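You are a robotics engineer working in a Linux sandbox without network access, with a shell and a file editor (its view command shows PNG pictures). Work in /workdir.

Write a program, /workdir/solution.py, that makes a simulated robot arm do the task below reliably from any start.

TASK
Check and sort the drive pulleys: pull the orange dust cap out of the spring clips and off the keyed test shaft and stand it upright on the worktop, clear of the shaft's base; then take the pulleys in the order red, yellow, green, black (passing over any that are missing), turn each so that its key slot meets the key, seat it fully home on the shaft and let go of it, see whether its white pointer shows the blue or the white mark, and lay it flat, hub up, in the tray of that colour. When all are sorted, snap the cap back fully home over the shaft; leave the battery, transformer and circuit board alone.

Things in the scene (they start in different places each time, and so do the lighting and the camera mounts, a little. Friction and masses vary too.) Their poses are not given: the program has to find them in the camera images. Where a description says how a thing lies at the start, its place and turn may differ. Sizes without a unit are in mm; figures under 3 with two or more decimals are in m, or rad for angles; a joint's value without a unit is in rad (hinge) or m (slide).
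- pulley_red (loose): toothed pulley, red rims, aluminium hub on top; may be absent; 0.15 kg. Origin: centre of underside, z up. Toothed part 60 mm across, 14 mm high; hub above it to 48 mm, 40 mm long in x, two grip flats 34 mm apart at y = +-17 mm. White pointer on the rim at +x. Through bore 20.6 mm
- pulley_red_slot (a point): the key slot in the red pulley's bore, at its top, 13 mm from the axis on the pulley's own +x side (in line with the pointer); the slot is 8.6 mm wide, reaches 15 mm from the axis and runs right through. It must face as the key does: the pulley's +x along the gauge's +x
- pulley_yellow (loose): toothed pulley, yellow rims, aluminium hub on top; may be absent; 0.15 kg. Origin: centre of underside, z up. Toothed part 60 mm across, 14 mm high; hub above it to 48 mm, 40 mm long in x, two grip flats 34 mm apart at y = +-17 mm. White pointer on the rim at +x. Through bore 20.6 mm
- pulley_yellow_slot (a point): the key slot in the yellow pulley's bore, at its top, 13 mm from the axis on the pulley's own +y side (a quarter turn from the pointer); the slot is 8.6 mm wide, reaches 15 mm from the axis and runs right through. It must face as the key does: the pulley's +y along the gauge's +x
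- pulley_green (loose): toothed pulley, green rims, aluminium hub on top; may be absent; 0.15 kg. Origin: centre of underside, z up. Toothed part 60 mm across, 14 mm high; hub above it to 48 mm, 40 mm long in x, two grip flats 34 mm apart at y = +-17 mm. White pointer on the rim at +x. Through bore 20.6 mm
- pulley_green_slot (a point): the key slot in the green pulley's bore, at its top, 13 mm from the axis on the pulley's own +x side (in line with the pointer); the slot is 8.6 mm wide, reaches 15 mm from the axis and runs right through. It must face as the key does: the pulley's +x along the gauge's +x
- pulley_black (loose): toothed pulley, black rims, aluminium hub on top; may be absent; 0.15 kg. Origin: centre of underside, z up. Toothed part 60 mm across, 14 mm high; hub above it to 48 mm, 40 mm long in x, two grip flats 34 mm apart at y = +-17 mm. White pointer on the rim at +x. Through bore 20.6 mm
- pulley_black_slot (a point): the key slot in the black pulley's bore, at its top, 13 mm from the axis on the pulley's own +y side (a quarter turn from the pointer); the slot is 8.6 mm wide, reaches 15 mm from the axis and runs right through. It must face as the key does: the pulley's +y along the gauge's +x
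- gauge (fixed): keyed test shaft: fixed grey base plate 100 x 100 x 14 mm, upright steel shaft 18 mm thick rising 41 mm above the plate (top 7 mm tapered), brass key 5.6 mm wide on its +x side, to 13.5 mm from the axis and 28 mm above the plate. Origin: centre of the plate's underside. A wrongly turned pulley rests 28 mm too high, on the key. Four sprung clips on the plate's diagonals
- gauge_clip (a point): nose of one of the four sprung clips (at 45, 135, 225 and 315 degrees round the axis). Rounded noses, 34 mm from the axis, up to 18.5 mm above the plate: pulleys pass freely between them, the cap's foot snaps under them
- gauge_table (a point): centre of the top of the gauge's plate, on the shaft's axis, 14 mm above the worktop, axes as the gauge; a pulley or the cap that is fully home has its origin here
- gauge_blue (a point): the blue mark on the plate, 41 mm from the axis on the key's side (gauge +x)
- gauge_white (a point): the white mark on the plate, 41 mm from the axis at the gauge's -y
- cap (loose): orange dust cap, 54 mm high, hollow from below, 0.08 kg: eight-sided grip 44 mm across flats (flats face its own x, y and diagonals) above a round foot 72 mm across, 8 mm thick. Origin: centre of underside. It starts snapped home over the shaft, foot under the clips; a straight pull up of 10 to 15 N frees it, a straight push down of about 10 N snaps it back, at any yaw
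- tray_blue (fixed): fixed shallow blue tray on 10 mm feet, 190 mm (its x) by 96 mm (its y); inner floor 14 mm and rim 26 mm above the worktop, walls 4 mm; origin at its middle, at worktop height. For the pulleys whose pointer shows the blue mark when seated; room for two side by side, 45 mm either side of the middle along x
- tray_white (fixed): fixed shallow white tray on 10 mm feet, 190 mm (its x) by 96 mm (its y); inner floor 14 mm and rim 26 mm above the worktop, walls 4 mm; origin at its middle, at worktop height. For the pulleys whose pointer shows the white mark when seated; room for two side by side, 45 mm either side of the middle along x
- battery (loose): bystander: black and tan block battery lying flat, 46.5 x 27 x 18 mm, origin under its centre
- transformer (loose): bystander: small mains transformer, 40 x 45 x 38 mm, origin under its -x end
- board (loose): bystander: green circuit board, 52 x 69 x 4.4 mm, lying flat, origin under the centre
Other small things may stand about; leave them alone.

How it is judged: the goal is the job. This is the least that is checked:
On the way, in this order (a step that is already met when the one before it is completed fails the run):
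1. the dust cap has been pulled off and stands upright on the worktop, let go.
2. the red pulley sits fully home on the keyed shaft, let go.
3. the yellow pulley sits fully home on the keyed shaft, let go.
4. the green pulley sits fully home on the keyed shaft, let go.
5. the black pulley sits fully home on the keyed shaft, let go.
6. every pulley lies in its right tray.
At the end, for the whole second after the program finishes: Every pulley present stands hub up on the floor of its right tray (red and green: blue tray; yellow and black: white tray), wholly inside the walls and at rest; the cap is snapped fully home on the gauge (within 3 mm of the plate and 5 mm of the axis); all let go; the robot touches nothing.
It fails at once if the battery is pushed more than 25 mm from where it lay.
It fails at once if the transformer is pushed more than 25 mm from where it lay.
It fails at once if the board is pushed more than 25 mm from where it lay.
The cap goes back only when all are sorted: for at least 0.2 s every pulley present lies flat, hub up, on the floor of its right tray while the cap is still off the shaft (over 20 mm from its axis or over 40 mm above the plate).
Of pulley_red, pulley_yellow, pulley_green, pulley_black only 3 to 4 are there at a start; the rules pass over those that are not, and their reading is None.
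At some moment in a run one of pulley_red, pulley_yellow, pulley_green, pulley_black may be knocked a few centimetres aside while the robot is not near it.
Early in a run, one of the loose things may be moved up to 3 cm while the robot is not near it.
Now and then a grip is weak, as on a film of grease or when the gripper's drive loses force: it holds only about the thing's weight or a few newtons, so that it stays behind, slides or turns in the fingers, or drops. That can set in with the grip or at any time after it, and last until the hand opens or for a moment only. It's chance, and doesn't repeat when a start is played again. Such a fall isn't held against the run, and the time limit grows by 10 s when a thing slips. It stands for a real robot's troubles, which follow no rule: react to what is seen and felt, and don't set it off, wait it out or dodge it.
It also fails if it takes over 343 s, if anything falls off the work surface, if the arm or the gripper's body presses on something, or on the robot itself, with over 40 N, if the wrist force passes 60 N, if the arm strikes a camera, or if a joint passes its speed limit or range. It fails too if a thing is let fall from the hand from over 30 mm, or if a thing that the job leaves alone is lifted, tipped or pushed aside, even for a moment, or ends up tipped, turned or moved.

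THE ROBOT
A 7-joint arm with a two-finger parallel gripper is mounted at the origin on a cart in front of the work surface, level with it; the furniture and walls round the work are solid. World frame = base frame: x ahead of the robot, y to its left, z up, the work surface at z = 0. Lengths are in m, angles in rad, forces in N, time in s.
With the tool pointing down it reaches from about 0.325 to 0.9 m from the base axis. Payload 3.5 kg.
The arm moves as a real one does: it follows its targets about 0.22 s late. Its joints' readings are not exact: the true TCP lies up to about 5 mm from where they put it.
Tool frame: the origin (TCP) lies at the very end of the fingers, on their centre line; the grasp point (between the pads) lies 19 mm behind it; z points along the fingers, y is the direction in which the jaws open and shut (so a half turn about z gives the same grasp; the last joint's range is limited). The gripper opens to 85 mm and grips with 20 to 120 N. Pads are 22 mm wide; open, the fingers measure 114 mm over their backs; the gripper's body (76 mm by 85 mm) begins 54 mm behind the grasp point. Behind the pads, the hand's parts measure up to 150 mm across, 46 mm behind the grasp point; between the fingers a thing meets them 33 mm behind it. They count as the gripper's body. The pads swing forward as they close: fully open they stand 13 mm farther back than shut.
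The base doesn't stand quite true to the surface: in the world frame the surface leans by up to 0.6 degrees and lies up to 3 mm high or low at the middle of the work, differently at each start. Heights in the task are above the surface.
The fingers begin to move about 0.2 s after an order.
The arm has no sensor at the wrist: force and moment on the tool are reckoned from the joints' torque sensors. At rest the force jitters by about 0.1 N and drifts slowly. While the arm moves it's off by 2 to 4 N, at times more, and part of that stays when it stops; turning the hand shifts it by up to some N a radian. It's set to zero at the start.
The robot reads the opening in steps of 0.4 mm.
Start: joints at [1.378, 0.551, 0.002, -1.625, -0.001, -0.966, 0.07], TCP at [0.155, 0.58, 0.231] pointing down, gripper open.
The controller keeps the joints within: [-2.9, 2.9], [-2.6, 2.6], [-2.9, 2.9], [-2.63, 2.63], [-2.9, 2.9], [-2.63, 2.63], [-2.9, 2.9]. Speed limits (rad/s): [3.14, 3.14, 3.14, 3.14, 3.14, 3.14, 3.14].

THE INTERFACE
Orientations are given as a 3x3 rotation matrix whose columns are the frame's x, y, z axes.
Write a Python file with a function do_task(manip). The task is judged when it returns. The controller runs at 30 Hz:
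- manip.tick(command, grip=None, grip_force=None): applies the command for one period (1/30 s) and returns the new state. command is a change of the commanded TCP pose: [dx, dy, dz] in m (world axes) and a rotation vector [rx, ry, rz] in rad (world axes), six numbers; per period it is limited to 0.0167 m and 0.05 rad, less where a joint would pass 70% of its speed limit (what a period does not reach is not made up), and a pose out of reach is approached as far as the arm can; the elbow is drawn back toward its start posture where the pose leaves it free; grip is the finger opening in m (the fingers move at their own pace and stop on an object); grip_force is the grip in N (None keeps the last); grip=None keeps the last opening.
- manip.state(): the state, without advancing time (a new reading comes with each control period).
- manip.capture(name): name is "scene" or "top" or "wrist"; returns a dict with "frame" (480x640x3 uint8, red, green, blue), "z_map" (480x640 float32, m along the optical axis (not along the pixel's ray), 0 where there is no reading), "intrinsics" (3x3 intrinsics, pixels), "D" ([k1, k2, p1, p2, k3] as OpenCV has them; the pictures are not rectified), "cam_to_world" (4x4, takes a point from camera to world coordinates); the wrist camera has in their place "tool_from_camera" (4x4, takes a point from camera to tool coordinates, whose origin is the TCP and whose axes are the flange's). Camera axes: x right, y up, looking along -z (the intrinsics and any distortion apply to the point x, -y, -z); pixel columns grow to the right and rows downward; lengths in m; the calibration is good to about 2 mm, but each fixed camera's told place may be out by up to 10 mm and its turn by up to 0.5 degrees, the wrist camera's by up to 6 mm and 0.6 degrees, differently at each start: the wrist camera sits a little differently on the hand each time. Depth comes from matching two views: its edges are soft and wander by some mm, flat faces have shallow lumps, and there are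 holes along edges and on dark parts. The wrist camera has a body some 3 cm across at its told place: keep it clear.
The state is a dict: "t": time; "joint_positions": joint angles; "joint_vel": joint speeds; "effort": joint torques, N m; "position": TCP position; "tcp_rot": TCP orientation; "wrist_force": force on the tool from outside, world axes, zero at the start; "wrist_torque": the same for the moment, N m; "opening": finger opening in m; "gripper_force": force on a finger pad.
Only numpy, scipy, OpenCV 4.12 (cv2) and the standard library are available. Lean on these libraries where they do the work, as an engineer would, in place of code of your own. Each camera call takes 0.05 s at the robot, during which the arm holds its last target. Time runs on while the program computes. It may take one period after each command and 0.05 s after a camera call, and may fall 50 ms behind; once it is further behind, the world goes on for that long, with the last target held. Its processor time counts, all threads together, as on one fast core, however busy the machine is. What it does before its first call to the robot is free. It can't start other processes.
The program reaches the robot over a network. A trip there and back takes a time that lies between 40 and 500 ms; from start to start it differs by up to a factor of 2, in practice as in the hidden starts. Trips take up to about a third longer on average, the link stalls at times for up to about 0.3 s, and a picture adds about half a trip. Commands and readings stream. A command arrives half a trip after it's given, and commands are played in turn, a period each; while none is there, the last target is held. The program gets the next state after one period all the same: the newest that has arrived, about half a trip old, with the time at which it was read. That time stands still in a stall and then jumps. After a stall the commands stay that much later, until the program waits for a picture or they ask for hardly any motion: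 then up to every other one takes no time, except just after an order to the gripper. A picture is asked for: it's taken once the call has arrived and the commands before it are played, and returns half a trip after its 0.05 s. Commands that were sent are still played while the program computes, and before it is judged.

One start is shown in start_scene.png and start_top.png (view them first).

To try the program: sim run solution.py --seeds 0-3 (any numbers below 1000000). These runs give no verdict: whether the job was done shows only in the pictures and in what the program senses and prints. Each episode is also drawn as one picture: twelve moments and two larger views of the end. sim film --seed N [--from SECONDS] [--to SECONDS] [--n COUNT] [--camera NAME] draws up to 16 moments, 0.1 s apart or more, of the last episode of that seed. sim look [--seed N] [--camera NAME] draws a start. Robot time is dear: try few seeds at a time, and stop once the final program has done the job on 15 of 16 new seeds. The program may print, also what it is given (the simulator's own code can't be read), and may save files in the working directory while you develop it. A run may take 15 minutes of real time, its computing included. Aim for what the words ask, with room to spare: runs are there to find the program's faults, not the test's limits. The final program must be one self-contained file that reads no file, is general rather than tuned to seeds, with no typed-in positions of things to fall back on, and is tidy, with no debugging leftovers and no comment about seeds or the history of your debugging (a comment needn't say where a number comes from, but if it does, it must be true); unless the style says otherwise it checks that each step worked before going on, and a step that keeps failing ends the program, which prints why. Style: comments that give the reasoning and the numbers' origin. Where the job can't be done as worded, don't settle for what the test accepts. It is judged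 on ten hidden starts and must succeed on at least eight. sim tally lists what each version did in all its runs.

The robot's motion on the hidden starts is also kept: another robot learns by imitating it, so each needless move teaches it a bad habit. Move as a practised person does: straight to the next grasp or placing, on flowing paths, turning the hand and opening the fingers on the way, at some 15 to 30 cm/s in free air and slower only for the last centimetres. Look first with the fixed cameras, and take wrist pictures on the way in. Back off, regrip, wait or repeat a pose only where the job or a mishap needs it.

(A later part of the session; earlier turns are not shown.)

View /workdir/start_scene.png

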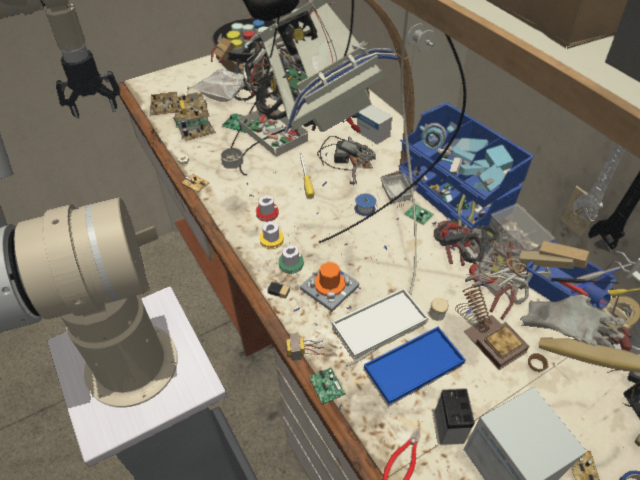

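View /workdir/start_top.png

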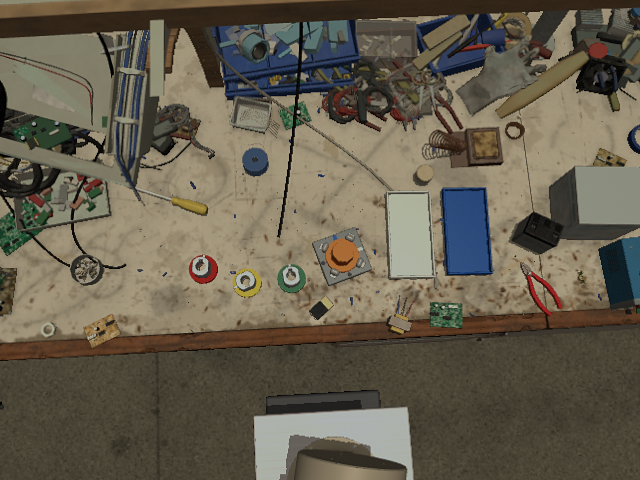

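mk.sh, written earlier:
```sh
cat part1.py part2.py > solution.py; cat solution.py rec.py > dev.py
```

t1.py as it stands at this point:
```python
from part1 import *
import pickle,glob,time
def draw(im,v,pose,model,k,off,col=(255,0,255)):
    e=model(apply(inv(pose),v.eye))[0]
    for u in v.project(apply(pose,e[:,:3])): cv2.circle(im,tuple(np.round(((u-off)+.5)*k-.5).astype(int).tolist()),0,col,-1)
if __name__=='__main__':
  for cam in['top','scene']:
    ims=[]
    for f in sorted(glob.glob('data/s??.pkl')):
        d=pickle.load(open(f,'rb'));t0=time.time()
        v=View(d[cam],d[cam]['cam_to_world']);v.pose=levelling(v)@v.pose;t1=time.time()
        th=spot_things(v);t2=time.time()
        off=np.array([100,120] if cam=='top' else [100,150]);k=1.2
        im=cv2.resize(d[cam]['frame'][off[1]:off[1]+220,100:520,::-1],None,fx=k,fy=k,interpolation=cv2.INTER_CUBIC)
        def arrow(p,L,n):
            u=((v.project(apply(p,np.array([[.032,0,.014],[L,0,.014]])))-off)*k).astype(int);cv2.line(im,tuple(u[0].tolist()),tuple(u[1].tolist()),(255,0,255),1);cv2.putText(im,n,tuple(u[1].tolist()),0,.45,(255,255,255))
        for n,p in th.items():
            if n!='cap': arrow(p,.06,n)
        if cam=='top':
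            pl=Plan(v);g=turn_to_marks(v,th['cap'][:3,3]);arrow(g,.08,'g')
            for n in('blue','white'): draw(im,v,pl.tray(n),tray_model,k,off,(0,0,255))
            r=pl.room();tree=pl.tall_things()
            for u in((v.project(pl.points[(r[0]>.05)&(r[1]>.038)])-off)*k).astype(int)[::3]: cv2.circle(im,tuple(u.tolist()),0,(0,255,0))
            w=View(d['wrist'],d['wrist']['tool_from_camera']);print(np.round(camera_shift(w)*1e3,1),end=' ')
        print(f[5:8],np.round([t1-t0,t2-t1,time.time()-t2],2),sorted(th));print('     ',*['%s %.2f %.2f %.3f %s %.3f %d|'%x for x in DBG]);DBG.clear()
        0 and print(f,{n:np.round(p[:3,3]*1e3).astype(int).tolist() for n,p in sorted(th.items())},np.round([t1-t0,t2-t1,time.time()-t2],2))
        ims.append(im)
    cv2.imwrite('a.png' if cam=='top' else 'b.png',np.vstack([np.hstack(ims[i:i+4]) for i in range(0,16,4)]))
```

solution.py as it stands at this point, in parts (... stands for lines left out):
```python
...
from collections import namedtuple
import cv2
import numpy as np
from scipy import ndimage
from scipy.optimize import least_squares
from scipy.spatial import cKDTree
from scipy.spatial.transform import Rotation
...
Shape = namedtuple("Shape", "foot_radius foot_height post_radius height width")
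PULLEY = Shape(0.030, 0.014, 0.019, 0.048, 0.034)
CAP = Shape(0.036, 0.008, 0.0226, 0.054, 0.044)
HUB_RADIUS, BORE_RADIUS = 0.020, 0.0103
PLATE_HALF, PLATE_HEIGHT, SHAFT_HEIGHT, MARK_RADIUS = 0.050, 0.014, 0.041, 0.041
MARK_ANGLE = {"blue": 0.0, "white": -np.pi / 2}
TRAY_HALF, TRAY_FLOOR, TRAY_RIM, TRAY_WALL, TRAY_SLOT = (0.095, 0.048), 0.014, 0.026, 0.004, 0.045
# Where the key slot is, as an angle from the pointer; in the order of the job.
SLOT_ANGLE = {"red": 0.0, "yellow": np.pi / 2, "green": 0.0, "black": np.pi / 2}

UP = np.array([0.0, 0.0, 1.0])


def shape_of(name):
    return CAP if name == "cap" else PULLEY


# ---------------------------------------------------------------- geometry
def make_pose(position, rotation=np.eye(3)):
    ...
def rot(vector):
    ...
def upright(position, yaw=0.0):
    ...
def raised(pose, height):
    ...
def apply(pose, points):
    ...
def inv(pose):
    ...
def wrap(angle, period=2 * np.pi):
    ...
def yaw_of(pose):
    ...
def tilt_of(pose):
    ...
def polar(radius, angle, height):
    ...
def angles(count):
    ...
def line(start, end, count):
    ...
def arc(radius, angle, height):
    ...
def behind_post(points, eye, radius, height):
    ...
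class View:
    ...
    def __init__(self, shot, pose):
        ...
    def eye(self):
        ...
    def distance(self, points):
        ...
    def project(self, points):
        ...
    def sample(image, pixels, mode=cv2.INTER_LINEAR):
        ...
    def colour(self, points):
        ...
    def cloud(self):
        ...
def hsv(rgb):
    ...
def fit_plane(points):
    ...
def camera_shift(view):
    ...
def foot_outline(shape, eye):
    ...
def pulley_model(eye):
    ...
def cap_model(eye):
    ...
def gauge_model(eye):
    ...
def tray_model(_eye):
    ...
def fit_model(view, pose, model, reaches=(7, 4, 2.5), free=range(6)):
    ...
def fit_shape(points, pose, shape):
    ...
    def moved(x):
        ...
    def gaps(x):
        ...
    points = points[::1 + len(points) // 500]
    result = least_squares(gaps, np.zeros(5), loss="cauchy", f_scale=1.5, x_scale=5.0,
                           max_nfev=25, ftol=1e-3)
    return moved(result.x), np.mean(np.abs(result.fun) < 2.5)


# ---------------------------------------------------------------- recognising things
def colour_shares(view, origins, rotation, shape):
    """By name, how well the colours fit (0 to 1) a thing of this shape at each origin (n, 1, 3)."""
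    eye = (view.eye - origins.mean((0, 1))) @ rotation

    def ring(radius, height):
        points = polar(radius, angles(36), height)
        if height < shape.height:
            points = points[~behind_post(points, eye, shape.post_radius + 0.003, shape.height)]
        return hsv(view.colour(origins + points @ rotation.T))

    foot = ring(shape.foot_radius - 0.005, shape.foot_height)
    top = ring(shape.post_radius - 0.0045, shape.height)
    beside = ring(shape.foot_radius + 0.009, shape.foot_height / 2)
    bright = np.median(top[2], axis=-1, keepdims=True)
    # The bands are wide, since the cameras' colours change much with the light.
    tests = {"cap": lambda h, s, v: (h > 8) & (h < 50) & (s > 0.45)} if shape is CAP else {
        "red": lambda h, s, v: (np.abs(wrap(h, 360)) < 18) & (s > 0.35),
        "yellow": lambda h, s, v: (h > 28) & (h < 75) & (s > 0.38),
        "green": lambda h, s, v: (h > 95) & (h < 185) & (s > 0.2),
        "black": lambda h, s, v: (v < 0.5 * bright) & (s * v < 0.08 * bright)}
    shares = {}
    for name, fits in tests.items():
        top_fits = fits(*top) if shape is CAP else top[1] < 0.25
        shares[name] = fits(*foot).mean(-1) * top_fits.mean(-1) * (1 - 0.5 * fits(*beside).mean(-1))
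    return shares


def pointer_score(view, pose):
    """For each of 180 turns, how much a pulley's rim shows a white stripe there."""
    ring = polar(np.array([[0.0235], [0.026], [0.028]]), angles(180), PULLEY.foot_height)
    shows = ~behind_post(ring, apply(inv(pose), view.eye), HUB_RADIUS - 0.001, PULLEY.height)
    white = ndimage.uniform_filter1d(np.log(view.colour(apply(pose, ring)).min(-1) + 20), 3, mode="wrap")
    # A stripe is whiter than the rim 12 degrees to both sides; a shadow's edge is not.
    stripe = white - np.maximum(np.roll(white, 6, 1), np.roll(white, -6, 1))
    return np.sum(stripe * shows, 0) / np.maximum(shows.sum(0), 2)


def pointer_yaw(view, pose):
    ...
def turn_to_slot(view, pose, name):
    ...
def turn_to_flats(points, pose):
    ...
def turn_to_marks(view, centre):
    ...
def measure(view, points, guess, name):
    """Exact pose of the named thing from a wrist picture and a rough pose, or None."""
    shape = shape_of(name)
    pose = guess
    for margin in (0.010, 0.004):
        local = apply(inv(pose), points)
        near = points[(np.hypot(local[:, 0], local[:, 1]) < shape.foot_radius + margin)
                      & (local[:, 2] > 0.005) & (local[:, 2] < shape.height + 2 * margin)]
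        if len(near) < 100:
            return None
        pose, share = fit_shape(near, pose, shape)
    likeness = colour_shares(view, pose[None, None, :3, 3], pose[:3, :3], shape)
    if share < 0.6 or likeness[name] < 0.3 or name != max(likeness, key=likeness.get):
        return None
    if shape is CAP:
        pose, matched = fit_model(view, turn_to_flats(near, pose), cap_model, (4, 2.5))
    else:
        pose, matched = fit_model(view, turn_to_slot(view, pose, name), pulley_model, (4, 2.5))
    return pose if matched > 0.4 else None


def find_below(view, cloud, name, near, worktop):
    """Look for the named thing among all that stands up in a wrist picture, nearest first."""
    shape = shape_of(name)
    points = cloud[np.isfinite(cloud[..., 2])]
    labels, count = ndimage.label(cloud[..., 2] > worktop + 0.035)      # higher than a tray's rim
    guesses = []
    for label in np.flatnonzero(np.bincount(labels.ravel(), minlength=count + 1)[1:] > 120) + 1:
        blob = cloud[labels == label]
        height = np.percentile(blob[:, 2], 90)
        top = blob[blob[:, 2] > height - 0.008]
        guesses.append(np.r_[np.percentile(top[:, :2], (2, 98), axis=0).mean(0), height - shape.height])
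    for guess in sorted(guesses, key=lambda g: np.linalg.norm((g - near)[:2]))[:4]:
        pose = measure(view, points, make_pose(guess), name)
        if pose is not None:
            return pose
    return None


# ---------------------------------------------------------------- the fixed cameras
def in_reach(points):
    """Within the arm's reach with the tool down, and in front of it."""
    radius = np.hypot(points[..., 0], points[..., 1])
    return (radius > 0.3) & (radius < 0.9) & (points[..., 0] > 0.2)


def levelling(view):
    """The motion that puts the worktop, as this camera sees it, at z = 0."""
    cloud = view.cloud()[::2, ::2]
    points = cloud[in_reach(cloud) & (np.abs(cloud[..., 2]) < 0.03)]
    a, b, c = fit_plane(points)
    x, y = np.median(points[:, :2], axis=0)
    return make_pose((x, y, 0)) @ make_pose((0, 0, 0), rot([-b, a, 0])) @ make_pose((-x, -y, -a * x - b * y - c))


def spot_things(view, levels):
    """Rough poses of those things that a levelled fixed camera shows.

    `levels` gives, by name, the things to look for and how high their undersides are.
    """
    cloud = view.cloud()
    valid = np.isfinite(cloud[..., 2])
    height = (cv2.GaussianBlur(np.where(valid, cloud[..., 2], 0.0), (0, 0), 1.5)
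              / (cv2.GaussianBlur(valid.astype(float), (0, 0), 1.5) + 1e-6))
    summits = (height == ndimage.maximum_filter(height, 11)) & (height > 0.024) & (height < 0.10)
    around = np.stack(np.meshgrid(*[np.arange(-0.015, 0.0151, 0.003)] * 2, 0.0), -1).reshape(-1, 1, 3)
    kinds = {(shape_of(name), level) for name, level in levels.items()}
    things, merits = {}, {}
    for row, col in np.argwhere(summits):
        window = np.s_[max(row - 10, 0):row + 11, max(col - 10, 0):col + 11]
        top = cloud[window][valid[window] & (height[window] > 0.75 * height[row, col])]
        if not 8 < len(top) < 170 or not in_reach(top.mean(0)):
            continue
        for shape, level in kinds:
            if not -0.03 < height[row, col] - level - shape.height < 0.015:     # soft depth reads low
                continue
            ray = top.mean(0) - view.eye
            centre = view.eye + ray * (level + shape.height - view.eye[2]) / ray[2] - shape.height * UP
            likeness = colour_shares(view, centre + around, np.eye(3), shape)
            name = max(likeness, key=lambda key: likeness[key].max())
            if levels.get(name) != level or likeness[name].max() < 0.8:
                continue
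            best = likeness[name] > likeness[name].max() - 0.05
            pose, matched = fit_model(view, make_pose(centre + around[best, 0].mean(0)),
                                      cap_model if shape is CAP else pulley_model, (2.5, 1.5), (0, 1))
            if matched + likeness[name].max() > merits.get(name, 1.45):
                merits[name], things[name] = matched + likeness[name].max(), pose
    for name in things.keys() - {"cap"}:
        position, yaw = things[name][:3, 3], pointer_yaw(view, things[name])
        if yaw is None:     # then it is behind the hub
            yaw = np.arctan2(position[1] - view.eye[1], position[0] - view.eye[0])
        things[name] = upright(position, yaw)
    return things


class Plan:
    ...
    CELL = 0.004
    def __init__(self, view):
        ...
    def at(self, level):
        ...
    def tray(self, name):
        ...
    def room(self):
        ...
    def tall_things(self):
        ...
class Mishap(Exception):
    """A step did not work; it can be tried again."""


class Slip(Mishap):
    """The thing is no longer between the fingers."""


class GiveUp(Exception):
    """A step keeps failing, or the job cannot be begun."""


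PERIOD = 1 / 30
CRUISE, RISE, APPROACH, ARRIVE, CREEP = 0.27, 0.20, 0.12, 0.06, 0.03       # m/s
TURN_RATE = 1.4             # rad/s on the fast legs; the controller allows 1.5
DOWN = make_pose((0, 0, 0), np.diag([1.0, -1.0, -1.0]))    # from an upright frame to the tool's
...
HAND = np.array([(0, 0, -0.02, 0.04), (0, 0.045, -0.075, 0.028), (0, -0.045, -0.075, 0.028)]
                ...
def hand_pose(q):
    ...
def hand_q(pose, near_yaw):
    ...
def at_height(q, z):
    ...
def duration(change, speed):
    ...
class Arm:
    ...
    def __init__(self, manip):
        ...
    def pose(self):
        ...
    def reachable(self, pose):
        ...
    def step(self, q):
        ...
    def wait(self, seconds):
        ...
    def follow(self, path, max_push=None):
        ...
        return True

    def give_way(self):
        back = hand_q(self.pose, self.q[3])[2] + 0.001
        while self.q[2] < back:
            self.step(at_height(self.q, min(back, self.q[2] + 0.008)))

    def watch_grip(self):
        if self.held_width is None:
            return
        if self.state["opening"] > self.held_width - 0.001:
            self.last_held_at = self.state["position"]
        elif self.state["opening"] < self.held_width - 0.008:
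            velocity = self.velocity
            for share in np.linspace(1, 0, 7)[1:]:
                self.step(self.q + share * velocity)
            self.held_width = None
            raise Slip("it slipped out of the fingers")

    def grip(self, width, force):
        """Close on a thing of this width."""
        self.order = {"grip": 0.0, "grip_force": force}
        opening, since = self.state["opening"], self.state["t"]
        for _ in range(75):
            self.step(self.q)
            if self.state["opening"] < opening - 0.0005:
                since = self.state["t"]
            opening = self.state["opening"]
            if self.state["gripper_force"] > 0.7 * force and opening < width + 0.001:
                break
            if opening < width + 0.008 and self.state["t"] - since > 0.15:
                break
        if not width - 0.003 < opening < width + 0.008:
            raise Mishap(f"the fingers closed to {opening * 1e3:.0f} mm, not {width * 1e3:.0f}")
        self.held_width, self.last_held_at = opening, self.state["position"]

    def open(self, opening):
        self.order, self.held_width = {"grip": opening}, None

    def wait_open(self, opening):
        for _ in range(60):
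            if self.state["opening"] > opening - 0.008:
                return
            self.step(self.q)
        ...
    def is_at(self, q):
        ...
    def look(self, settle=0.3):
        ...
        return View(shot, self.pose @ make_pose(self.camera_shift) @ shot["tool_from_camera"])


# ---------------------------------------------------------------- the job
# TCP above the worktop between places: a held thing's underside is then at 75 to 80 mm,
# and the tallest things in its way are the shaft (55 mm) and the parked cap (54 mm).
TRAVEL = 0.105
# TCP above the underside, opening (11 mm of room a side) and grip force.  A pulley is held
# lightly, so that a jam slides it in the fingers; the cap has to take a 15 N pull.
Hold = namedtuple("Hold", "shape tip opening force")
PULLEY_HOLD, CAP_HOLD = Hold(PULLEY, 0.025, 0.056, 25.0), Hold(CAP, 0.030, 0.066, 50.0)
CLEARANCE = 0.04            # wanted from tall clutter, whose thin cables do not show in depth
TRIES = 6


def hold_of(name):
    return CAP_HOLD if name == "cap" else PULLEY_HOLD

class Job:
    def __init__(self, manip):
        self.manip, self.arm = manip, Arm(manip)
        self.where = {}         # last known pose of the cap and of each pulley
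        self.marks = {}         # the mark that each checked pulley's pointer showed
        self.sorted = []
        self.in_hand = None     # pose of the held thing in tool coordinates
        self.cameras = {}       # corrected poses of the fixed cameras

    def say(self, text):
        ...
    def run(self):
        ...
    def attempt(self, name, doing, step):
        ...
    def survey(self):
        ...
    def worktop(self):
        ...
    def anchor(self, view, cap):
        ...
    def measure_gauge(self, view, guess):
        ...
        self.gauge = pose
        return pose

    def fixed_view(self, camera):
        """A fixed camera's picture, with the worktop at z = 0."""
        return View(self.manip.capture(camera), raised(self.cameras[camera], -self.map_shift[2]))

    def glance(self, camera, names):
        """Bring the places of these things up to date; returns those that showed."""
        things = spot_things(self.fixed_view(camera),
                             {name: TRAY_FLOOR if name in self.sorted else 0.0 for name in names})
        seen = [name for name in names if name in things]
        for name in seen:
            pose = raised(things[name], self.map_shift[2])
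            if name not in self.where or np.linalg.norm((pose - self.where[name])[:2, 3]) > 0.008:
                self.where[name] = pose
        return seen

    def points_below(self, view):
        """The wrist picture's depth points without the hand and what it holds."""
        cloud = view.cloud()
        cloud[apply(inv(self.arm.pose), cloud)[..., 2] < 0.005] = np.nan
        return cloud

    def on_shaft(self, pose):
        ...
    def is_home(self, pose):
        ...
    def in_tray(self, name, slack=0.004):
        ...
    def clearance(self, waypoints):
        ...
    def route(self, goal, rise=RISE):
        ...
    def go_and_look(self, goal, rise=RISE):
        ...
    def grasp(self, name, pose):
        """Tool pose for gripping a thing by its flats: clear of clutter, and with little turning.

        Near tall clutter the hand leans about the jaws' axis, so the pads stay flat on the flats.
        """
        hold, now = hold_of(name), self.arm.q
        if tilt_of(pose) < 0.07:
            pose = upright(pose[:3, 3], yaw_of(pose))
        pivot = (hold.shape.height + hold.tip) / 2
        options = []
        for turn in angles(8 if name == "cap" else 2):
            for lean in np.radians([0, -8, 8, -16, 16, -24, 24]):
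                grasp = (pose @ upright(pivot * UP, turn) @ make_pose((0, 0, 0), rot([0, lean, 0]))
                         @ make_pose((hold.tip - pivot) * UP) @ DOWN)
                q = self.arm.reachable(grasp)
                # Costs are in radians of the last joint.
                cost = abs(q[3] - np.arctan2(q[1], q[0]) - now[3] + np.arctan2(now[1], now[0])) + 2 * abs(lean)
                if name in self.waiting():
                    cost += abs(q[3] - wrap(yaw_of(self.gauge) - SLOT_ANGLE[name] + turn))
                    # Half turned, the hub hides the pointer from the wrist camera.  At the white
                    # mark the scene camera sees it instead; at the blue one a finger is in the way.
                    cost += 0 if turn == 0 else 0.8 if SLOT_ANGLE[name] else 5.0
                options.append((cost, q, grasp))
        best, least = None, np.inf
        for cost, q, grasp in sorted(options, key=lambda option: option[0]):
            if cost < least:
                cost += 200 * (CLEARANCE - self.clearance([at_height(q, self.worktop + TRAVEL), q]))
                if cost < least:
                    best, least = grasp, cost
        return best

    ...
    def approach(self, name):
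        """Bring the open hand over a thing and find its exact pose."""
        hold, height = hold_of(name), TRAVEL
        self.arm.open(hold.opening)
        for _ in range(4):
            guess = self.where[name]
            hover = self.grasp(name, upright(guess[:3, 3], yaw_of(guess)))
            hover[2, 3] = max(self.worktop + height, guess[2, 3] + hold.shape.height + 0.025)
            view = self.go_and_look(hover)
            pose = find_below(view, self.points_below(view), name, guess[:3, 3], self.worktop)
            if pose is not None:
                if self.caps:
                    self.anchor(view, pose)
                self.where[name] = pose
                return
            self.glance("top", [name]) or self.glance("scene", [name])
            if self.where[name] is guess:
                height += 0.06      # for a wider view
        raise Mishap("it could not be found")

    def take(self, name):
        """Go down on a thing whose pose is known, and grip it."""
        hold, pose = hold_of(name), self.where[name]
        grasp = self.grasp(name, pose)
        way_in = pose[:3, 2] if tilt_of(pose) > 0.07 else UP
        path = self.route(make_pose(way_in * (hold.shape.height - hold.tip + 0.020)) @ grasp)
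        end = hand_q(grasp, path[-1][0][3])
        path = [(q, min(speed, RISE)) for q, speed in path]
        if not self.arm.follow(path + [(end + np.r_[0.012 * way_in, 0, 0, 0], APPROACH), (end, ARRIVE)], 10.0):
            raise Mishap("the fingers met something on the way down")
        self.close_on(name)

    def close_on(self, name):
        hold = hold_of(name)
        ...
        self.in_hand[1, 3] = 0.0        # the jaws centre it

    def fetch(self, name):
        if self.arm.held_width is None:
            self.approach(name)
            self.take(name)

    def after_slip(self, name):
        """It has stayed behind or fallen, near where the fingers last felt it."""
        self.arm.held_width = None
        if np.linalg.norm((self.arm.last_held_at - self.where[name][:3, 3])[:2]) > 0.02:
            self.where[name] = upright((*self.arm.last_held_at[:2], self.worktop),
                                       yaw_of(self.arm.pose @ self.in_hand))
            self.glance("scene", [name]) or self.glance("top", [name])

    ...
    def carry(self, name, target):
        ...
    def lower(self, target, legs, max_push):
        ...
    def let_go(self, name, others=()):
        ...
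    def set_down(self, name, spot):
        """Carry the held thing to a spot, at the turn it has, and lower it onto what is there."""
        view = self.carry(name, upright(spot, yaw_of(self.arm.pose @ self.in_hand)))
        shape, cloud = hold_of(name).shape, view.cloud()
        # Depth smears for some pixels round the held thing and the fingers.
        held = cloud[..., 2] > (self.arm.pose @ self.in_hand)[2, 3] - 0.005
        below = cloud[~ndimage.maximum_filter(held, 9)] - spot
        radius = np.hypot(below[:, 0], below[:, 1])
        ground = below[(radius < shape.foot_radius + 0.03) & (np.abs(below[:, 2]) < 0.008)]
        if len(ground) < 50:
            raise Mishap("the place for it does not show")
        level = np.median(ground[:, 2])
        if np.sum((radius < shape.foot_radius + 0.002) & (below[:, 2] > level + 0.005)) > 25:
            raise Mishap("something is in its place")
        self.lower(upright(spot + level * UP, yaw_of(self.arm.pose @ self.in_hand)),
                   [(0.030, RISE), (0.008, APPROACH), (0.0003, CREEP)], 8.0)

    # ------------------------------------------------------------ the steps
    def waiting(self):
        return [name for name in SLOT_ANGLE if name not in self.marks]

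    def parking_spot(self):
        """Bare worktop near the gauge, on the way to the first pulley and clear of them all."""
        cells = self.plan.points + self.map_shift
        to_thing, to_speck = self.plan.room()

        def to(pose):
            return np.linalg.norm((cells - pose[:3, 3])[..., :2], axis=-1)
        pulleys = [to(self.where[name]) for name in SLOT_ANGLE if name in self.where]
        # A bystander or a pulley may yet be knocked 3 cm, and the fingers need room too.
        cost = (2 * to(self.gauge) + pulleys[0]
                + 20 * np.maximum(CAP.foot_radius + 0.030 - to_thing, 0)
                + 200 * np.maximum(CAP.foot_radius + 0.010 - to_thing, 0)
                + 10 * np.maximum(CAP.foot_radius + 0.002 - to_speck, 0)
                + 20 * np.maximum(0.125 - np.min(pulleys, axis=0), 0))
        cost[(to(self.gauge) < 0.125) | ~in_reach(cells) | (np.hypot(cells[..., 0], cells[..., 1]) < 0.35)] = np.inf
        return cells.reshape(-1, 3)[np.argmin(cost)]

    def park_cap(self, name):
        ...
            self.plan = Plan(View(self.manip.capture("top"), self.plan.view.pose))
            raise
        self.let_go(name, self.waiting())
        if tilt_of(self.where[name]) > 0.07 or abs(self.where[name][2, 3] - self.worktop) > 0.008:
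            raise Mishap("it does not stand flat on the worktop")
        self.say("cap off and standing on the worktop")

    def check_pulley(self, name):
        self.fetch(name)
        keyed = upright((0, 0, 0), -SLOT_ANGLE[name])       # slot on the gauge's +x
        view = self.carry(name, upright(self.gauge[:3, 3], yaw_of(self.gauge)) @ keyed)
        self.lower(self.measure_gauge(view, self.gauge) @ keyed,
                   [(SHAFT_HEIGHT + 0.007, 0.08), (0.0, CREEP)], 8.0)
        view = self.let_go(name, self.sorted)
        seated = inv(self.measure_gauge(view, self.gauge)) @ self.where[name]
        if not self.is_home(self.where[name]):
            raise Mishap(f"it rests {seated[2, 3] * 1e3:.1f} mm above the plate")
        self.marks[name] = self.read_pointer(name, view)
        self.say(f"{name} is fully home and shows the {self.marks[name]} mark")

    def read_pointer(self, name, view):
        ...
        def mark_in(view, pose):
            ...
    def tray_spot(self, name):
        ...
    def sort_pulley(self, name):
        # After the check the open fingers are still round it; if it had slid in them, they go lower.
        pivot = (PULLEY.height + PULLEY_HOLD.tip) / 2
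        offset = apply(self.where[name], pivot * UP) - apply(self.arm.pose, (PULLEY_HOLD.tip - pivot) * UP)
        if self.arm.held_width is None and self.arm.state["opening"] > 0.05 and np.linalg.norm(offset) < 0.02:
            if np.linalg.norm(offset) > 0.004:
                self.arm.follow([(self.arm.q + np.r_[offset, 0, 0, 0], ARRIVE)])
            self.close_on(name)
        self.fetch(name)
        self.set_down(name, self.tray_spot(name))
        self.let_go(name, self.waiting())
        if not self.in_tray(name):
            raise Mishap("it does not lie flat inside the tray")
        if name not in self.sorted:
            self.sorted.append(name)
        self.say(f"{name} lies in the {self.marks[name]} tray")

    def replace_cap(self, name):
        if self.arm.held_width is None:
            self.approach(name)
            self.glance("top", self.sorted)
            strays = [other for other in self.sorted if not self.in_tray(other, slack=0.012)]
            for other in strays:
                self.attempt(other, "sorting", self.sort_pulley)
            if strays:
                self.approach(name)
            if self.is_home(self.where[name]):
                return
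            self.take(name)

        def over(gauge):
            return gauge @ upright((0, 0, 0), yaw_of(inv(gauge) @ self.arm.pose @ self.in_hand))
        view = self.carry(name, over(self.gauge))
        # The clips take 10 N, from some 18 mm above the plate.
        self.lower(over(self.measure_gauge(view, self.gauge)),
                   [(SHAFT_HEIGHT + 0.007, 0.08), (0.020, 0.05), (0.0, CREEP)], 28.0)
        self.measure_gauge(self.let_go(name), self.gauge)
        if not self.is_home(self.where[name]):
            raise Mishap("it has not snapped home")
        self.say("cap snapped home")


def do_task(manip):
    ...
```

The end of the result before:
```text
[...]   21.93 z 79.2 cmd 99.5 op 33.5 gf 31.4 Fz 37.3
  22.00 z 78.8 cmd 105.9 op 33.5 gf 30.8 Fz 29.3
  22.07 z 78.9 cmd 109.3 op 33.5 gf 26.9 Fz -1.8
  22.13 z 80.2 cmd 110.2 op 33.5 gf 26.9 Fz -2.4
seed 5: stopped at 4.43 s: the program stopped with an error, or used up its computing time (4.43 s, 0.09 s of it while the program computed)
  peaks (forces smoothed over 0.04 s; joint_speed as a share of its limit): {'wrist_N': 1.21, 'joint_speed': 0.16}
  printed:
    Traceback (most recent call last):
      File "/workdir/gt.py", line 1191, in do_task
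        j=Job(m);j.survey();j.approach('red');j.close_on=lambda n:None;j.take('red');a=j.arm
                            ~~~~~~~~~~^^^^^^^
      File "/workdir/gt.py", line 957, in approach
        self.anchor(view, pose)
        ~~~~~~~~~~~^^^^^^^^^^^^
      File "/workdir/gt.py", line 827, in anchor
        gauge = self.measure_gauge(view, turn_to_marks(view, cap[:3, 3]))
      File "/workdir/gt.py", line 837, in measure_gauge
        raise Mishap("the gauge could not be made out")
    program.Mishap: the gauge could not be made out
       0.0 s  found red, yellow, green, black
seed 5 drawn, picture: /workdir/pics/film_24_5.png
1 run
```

```bash
cd /workdir; wc -l part?.py; sed -i "s/j.survey();j.approach('red')/j.survey();j.caps={};j.approach('red')/" gt.py; sim run gt.py --seeds 5
```

```text
  579 part1.py
  610 part2.py
 1189 total
seed 5: ran (14.85 s, 0.09 s of it while the program computed)
  peaks (forces smoothed over 0.04 s; joint_speed as a share of its limit): {'wrist_N': 6.46, 'joint_speed': 0.16}
  printed:
       0.0 s  found red, yellow, green, black
    0.034 0.033856 2.0722796022892 [ 2.3 -1.7  4.6]
    0.0335 0.033856 13.297118246555328 [ 2.1 -2.   6.2]
    0.033 0.033488 20.0124192237854 [ 2.1 -2.1  6.2]
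    0.032 0.033488 20.012684762477875 [ 2.1 -2.   6.2]
    0.03 0.033488 20.01348853111267 [ 1.9 -1.8  6.5]
    0 0.033488 20.01275360584259 [ 2.1 -2.   6.4]
    0.033 0.033488 20.013046860694885 [ 2.1 -1.8  6.4]
    0.0335 0.033488 20.012286901474 [ 2.  -1.9  6.3]
    0.056 0.055936 0.0 [ 1.8 -1.5  0. ]
    0.033 0.033488 20.451173186302185 [ 1.9 -2.1 -1.1]
seed 5 drawn, picture: /workdir/pics/film_25_5.png
1 run
```

```bash
cd /workdir; cat > ed.py <<'E'
def sub(s,a,b):
    assert s.count(a)>=1,a
    return s.replace(a,b)
def between(s,a,b,new):
    i=s.index(a);j=s.index(b,i);return s[:i]+new+s[j:]
E
python3 - <<'E'
from ed import *
s=open('part1.py').read()
s=between(s,"def colour_shares","def pointer_score",'''def has_colour(name, rgb, metal):
    """Which colours could be the named thing's; `metal` is how bright a hub is there.

    The bands are wide, since the cameras' colours change much with the light.
    """
    hue, sat, value = hsv(rgb)
    if name == "black":
        return (value < 0.5 * metal) & (sat * value < 0.08 * metal)
    middle, spread, least = {"cap": (29, 21, 0.45), "red": (0, 18, 0.35),
                             "yellow": (52, 24, 0.38), "green": (140, 45, 0.2)}[name]
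    return (np.abs(wrap(hue - middle, 360)) < spread) & (sat > least)


def colour_shares(view, origins, rotation, shape):
    """By name, how well the colours fit (0 to 1) a thing of this shape at each origin (n, 1, 3)."""
    eye = (view.eye - origins.mean((0, 1))) @ rotation

    def ring(radius, height):
        points = polar(radius, angles(36), height)
        if height < shape.height:
            hidden = behind_post(points, eye, shape.post_radius + 0.003, shape.height)
            points = points if hidden.all() else points[~hidden]
        return view.colour(origins + points @ rotation.T)

    foot = ring(shape.foot_radius - 0.005, shape.foot_height)
    top = ring(shape.post_radius - 0.0045, shape.height)
    beside = ring(shape.foot_radius + 0.009, shape.foot_height / 2)
    metal = np.median(top.max(-1), axis=-1, keepdims=True)
    top_fits = has_colour("cap", top, metal) if shape is CAP else hsv(top)[1] < 0.25
    return {name: has_colour(name, foot, metal).mean(-1) * top_fits.mean(-1)
            * (1 - 0.5 * has_colour(name, beside, metal).mean(-1))
            for name in (["cap"] if shape is CAP else SLOT_ANGLE)}


''')
s=between(s,"    likeness = colour_shares(view, pose[None","    if shape is CAP:\n        pose, matched",'''    if share < 0.6:
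        return None
''')
s=between(s,"def find_below","# ---------------------------------------------------------------- the fixed",'''def find_below(view, cloud, name, near, worktop):
    """Look for the named thing among all that stands up in a wrist picture, nearest first."""
    shape, valid = shape_of(name), np.isfinite(cloud[..., 2])
    points, colours = cloud[valid], view.image[::2, ::2][valid]
    labels, _ = ndimage.label(cloud[..., 2] > worktop + 0.035)          # higher than a tray's rim
    blobs = [cloud[labels == label] for label in np.flatnonzero(np.bincount(labels.ravel())[1:] > 120) + 1]
    blobs = sorted(blobs, key=lambda blob: np.linalg.norm((np.median(blob, axis=0) - near)[:2]))[:4]
    for blob in blobs:
        height = np.percentile(blob[:, 2], 90)
        middle = np.percentile(blob[blob[:, 2] > height - 0.008, :2], (2, 98), axis=0).mean(0)
        pose = measure(view, points, make_pose((*middle, height - shape.height)), name)
        if pose is not None and tilt_of(pose) < TUMBLED:
            likeness = colour_shares(view, pose[None, None, :3, 3], pose[:3, :3], shape)
            if likeness[name] > 0.25 and name == max(likeness, key=likeness.get):
                return pose
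    for blob in blobs:
        pose = find_fallen(points, colours, blob, name)
        if pose is not None:
            pose = pose if tilt_of(pose) > TUMBLED else measure(view, points, pose, name)
        if pose is not None:
            return pose
    return None


def find_fallen(points, colours, blob, name):
    """Rough pose of the named thing if the blob is it, leaning on something or on its side."""
    shape = shape_of(name)
    centre = np.r_[np.median(blob[:, :2], axis=0), np.percentile(blob[:, 2], 98) - shape.foot_radius]
    near = (np.linalg.norm(points - centre, axis=1) < shape.foot_radius + 0.015) & (points[:, 2] > centre[2] - 0.01)
    points, colours = points[near], colours[near]
    if len(points) < 100:
        return None
    metal = np.percentile(colours.max(-1), 80)
    if has_colour(name, colours, metal).mean() < 0.05:
        return None
    starts = [upright(centre, turn) @ make_pose((0, 0, 0), rot([0, tilt, 0])) @ make_pose(-0.02 * UP)
              for tilt in np.radians([30, 105]) for turn in angles(6)]
    pose, share = max((fit_shape(points, start, shape) for start in starts), key=lambda fit: fit[1])
    foot = np.abs(apply(inv(pose), points)[:, 2] - shape.foot_height / 2) < shape.foot_height / 2 + 0.001
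    return pose if share > 0.7 and foot.any() and has_colour(name, colours[foot], metal).mean() > 0.25 else None


''')
s=sub(s,'''UP = np.array([0.0, 0.0, 1.0])
''','''FLAT, TUMBLED = 0.07, 0.7   # below the first tilt a thing stands flat; above the second it must be righted
UP = np.array([0.0, 0.0, 1.0])
''')
s=sub(s,'''            if levels.get(name) != level or likeness[name].max() < 0.8:
                continue
''','''            if levels.get(name) != level or likeness[name].max() < 0.7:
                continue
''')
s=sub(s,'''            if matched + likeness[name].max() > merits.get(name, 1.45):
                merits[name], things[name] = matched + likeness[name].max(), pose
''','''            # The whole top must be high: a cable above something flat makes a summit too.
            face = view.project(apply(pose, polar(shape.post_radius - 0.0045, angles(24), shape.height)))
            high = np.mean(View.sample(height, face / 2) > level + 0.4 * shape.height)
            merit = (matched + likeness[name].max()) * high
            if merit > merits.get(name, 1.3):
                merits[name], things[name] = merit, pose
''')
open('part1.py','w').write(s)

s=open('part2.py').read()
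s=s.replace("> 0.07","> FLAT").replace("< 0.07","< FLAT")
s=between(s,"    def watch_grip","    def open(",'''    def watch_grip(self):
        if self.held_width is None:
            return
        if self.state["gripper_force"] > 0.3 or self.state["opening"] >= self.held_width:
            self.last_held_at = self.state["position"]
            return
        velocity = self.velocity
        for share in np.linspace(1, 0, 7)[1:]:
            self.step(self.q + share * velocity)
        self.held_width = None
        raise Slip("it slipped out of the fingers")

    def grip(self, width, force):
        """Close on a thing of this width.

        The order is only just narrow enough for the force (measured: some 25 N a mm).  If
        the thing slips out, the fingers then stay apart and cannot come down on top of it.
        """
        self.order = {"grip": width - 0.0005 - force / 25e3, "grip_force": force}
        opening, since = self.state["opening"], self.state["t"]
        for _ in range(75):
            self.step(self.q)
            if self.state["opening"] < opening - 0.0005 or self.state["opening"] > width + 0.008:
                since = self.state["t"]
            opening, pressure = self.state["opening"], self.state["gripper_force"]
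            if pressure > 0.7 * force and opening < width + 0.001 or self.state["t"] - since > 0.15:
                break
        if pressure < 0.5 * force or opening > width + 0.008:
            raise Mishap(f"the fingers hold with {pressure:.0f} N at {opening * 1e3:.0f} mm")
        self.held_width, self.last_held_at = opening, self.state["position"]

''')
s=between(s,"# TCP above the underside, opening","CLEARANCE =",'''# TCP above the underside, and an opening with 11 mm of room a side.
Hold = namedtuple("Hold", "shape tip opening")
PULLEY_HOLD, CAP_HOLD = Hold(PULLEY, 0.025, 0.056), Hold(CAP, 0.030, 0.066)
# The arm is stiff and learns of a contact late, so things are held lightly: a jam then slides
# them in the fingers, at about 1.5 times the grip force.  Only the cap's 15 N pull needs more.
LIGHT_GRIP, FIRM_GRIP = 22.0, 35.0
# For the same reason a thing is let go this far above its seat, which is measured to 0.5 mm.
GAP = 0.0006
''')
s=sub(s,"        self.cameras = {}       # corrected poses of the fixed cameras\n","        self.cameras = {}       # corrected poses of the fixed cameras\n        self.surroundings = None    # depth points of the last picture before a grasp\n")
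s=between(s,"    def glance(","    def points_below",'''    def glance(self, camera, names, within=0.12):
        """Bring the places of these things up to date; returns whether any of them showed."""
        things = spot_things(self.fixed_view(camera),
                             {name: TRAY_FLOOR if name in self.sorted else 0.0 for name in names})
        moved = {name: np.linalg.norm((pose - self.where[name])[:2, 3]) for name, pose in things.items()}
        self.where.update({name: raised(pose, self.map_shift[2]) for name, pose in things.items()
                           if 0.008 < moved[name] < within})
        return any(distance < within for distance in moved.values())

''')
s=sub(s,"now[3] + np.arctan2(now[1], now[0])) + 2 * abs(lean)","now[3] + np.arctan2(now[1], now[0]))\n                cost += 2 * tilt_of(grasp @ DOWN)")
s=between(s,"            pose = find_below(view","    def after_slip",'''            self.surroundings = self.points_below(view)
            pose = find_below(view, self.surroundings, name, guess[:3, 3], self.worktop)
            if pose is not None:
                if self.caps:
                    self.anchor(view, pose)
                self.where[name] = pose
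                return
            self.glance("top", [name], 0.3) or self.glance("scene", [name], 0.3)
            if self.where[name] is guess:
                height += 0.06      # for a wider view
        raise Mishap("it could not be found")

    def finger_room(self, hold, grasp):
        """Opening and extra height at which the fingers miss whatever is next to the thing."""
        points = self.surroundings.reshape(-1, 3)
        x, y, z = apply(inv(grasp), points[np.linalg.norm(points - grasp[:3, 3], axis=1) < 0.08]).T

        def in_the_way(option):
            opening, lift = option      # a finger is 22 mm wide and 15 mm thick; 2 mm to spare
            return max(15, np.sum((np.abs(x) < 0.013) & (np.abs(np.abs(y) - opening / 2 - 0.0085) < 0.0085)
                                  & (z < 0.002 - lift)))
        return min(((hold.opening - less, lift) for lift in (0, 0.006, 0.012) for less in (0, 0.012)),
                   key=in_the_way)

    def take(self, name, grasp, way_in, force):
        """Go down to a grasp of a thing whose pose is known, and grip."""
        hold = hold_of(name)
        opening, lift = self.finger_room(hold, grasp)
        self.arm.open(opening)
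        grasp = grasp @ make_pose(-lift * UP)
        path = self.route(make_pose(way_in * (hold.shape.height - hold.tip + 0.020)) @ grasp)
        end = hand_q(grasp, path[-1][0][3])
        path = [(q, min(speed, RISE)) for q, speed in path]
        if not self.arm.follow(path + [(end + np.r_[0.012 * way_in, 0, 0, 0], APPROACH), (end, ARRIVE)], 10.0):
            raise Mishap("the fingers met something on the way down")
        self.close_on(name, force)

    def close_on(self, name, force):
        self.arm.grip(shape_of(name).width, force)
        self.in_hand = inv(self.arm.pose) @ self.where[name]
        self.in_hand[1, 3] = 0.0        # the jaws centre it

    def pick_up(self, name):
        """Grip a thing that the wrist camera has just found."""
        pose = self.where[name]
        if tilt_of(pose) > TUMBLED:
            self.stand_up(name)
            raise Mishap("it lay on its side and had to be stood up")
        self.take(name, self.grasp(name, pose), pose[:3, 2] if tilt_of(pose) > FLAT else UP,
                  FIRM_GRIP if name == "cap" and self.on_shaft(pose) else LIGHT_GRIP)

    def stand_up(self, name):
        """Take a thing that lies on its side by its post, and tip it onto its foot at a bare spot.

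        The hand leans towards the post to grip and away from it to let go.  Less than 55 degrees
        from upright, the thing's weight is inside the foot's edge and it settles by itself.
        """
        pose, shape = self.where[name], shape_of(name)
        post, tilt = apply(pose, (shape.height - 0.013) * UP), tilt_of(pose)
        for lean in np.minimum(np.radians([40, 30, 20, 10]), tilt):
            grasp = (upright(post, np.arctan2(pose[1, 2], pose[0, 2]))
                     @ make_pose((0, 0, 0), rot([0, lean, 0])) @ make_pose(-0.005 * UP) @ DOWN)
            q = hand_q(grasp, 0.0)
            # The wrist, 0.34 m behind the TCP, cannot come nearer to the base than this.
            if np.linalg.norm(apply(grasp, -0.34 * UP)[:2]) > 0.33 and self.clearance([q, q]) > 0.01:
                break
        self.take(name, grasp, UP, FIRM_GRIP)
        left = max(np.radians(15), tilt - lean - np.radians(58))
        spot = self.bare_spot(name, pose)
        # The hand ends up leaning to the arm's right, away from the wrist's housing.
        turn = np.arctan2(spot[1], spot[0]) + np.pi / 2
        target = (upright(spot + (shape.foot_radius * np.sin(left) + 0.004) * UP, turn)
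                  @ make_pose((0, 0, 0), rot([0, left - tilt, 0])) @ upright((0, 0, 0), -q[3])
                  @ make_pose((0, 0, 0), pose[:3, :3]))
        path = self.route(raised(target, 0.07) @ inv(self.in_hand))
        end = hand_q(target @ inv(self.in_hand), path[-1][0][3])
        self.arm.follow(path)
        self.arm.follow([(at_height(end, end[2] + 0.012), APPROACH), (end, CREEP)], 10.0)
        self.arm.open(0.08)
        self.arm.wait_open(0.08)
        self.arm.follow([(at_height(self.arm.q, self.worktop + TRAVEL), APPROACH)])
        self.where[name] = upright(spot, turn)

    def fetch(self, name):
        if self.arm.held_width is None:
            self.approach(name)
            self.pick_up(name)

''')
s=sub(s,'''            self.glance("scene", [name]) or self.glance("top", [name])''','''            self.glance("scene", [name], 0.3) or self.glance("top", [name], 0.3)''')
s=sub(s,"(0.0003, CREEP)","(GAP, CREEP)")
s=sub(s,"(0.0, CREEP)], 8.0","(GAP, CREEP)], 8.0")
s=sub(s,"(0.0, CREEP)], 28.0","(GAP / 2, CREEP)], 24.0")
s=sub(s,"return [name for name in SLOT_ANGLE if name not in self.marks]","return [name for name in SLOT_ANGLE if name in self.where and name not in self.marks]")
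s=between(s,"    def parking_spot","    def check_pulley",'''    def bare_spot(self, name, next_stop):
        """Bare worktop for a thing, near the gauge and on the way to the next stop."""
        cells = self.plan.points + self.map_shift
        to_thing, to_speck = self.plan.room()

        def to(pose):
            return np.linalg.norm((cells - pose[:3, 3])[..., :2], axis=-1)
        to_others = np.min([to(pose) for other, pose in self.where.items() if other != name], axis=0)
        # A bystander or a pulley may yet be knocked 3 cm, and the fingers need room too.
        cost = (2 * to(self.gauge) + to(next_stop)
                + 20 * np.maximum(CAP.foot_radius + 0.030 - to_thing, 0)
                + 200 * np.maximum(CAP.foot_radius + 0.010 - to_thing, 0)
                + 10 * np.maximum(CAP.foot_radius + 0.002 - to_speck, 0)
                + 20 * np.maximum(0.125 - to_others, 0))
        cost[(to(self.gauge) < 0.125) | ~in_reach(cells) | (np.hypot(cells[..., 0], cells[..., 1]) < 0.35)] = np.inf
        return cells.reshape(-1, 3)[np.argmin(cost)]

    def park_cap(self, name):
        self.fetch(name)
        try:
            self.set_down(name, self.bare_spot(name, self.where[self.waiting()[0]]))
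        except Blocked:         # the plan is out of date
            self.plan = Plan(View(self.manip.capture("top"), self.plan.view.pose))
            raise
        self.let_go(name, self.waiting())
        if tilt_of(self.where[name]) > FLAT or abs(self.where[name][2, 3] - self.worktop) > 0.008:
            raise Mishap("it does not stand flat on the worktop")
        self.say("cap off and standing on the worktop")

''')
s=sub(s,'''class GiveUp(''','''class Blocked(Mishap):
    """The place for the held thing is not free."""


class GiveUp(''')
s=sub(s,'raise Mishap("the place for it does not show")','raise Blocked("the place for it does not show")')
s=sub(s,'raise Mishap("something is in its place")','raise Blocked("something is in its place")')
s=sub(s,'''            self.close_on(name)
        self.fetch(name)
        self.set_down(name, self.tray_spot(name))
''','''            self.close_on(name, LIGHT_GRIP)
        self.fetch(name)
        try:
            self.set_down(name, self.tray_spot(name))
        except Blocked:         # its neighbour has moved
            self.glance("scene", self.sorted)
            raise
''')
s=sub(s,"            self.take(name)\n\n        def over","            self.pick_up(name)\n\n        def over")
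open('part2.py','w').write(s)
s=open('rec.py').read()
open('rec.py','w').write(s)
E
sh mk.sh; python3 - <<'E'
import re,pickle,glob,util
src=open('solution.py').read().replace("            if merit > merits.get(name, 1.3):","            DBG.append((name,round(merit,2),round(high,2),np.round(pose[:2,3],2).tolist()))\n            if merit > merits.get(name, 1.3):").replace("likeness[name].max() < 0.7","likeness[name].max() < 0.5")
DBG=[];exec(src)
for cam in('top','scene'):
  for f in sorted(glob.glob('data/s??.pkl')):
    d=pickle.load(open(f,'rb'));v=View(d[cam],d[cam]['cam_to_world']);v.pose=levelling(v)@v.pose
    th=spot_things(v,{"cap":.014,**dict.fromkeys(SLOT_ANGLE,0.)});print(cam,f[5:8],len(th),*['%s %.2f %.2f %s|'%x for x in DBG if x[1]<1.6]);DBG.clear()
E
```

```text
top s00 5 green 0.89 0.58 [0.8, 0.04]|
top s01 5 green 0.78 0.58 [0.8, 0.06]|
top s02 5 green 1.02 0.83 [0.81, 0.04]|
top s03 5
top s04 4
top s05 5 green 1.14 0.79 [0.8, 0.04]|
top s06 4
top s07 5 green 1.07 0.79 [0.8, 0.04]| red 1.17 1.00 [0.8, -0.12]|
top s08 5
top s09 5 green 0.91 0.67 [0.81, 0.04]|
top s10 5 green 0.64 0.50 [0.8, 0.05]|
top s11 4 green 0.56 0.46 [0.59, 0.65]|
top s12 4 green 0.35 0.29 [0.61, 0.65]|
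top s13 5
top s14 5 green 0.66 0.50 [0.8, 0.06]|
top s15 5
scene s00 5
scene s01 5 black 0.58 0.46 [0.8, 0.36]|
scene s02 5 red 1.38 0.75 [0.66, 0.23]| black 1.58 1.00 [0.42, 0.15]|
scene s03 4 black 0.38 0.33 [0.79, 0.35]| yellow 1.41 1.00 [0.54, 0.34]| cap 1.23 0.67 [0.49, -0.02]|
scene s04 4
scene s05 5
scene s06 4
scene s07 5 yellow 1.59 0.83 [0.5, 0.24]| cap 1.34 0.75 [0.48, -0.0]|
scene s08 4 black 0.47 0.38 [0.81, 0.35]| red 1.31 0.71 [0.37, 0.3]|
scene s09 4 black 0.45 0.38 [0.79, 0.36]| black 0.93 0.50 [0.36, 0.31]|
scene s10 5
scene s11 4 black 0.46 0.38 [0.79, 0.35]| green 1.35 0.75 [0.33, 0.32]|
scene s12 4 yellow 1.38 1.00 [0.54, 0.37]|
scene s13 5 black 1.08 1.00 [0.76, 0.34]|
scene s14 3
scene s15 5
```

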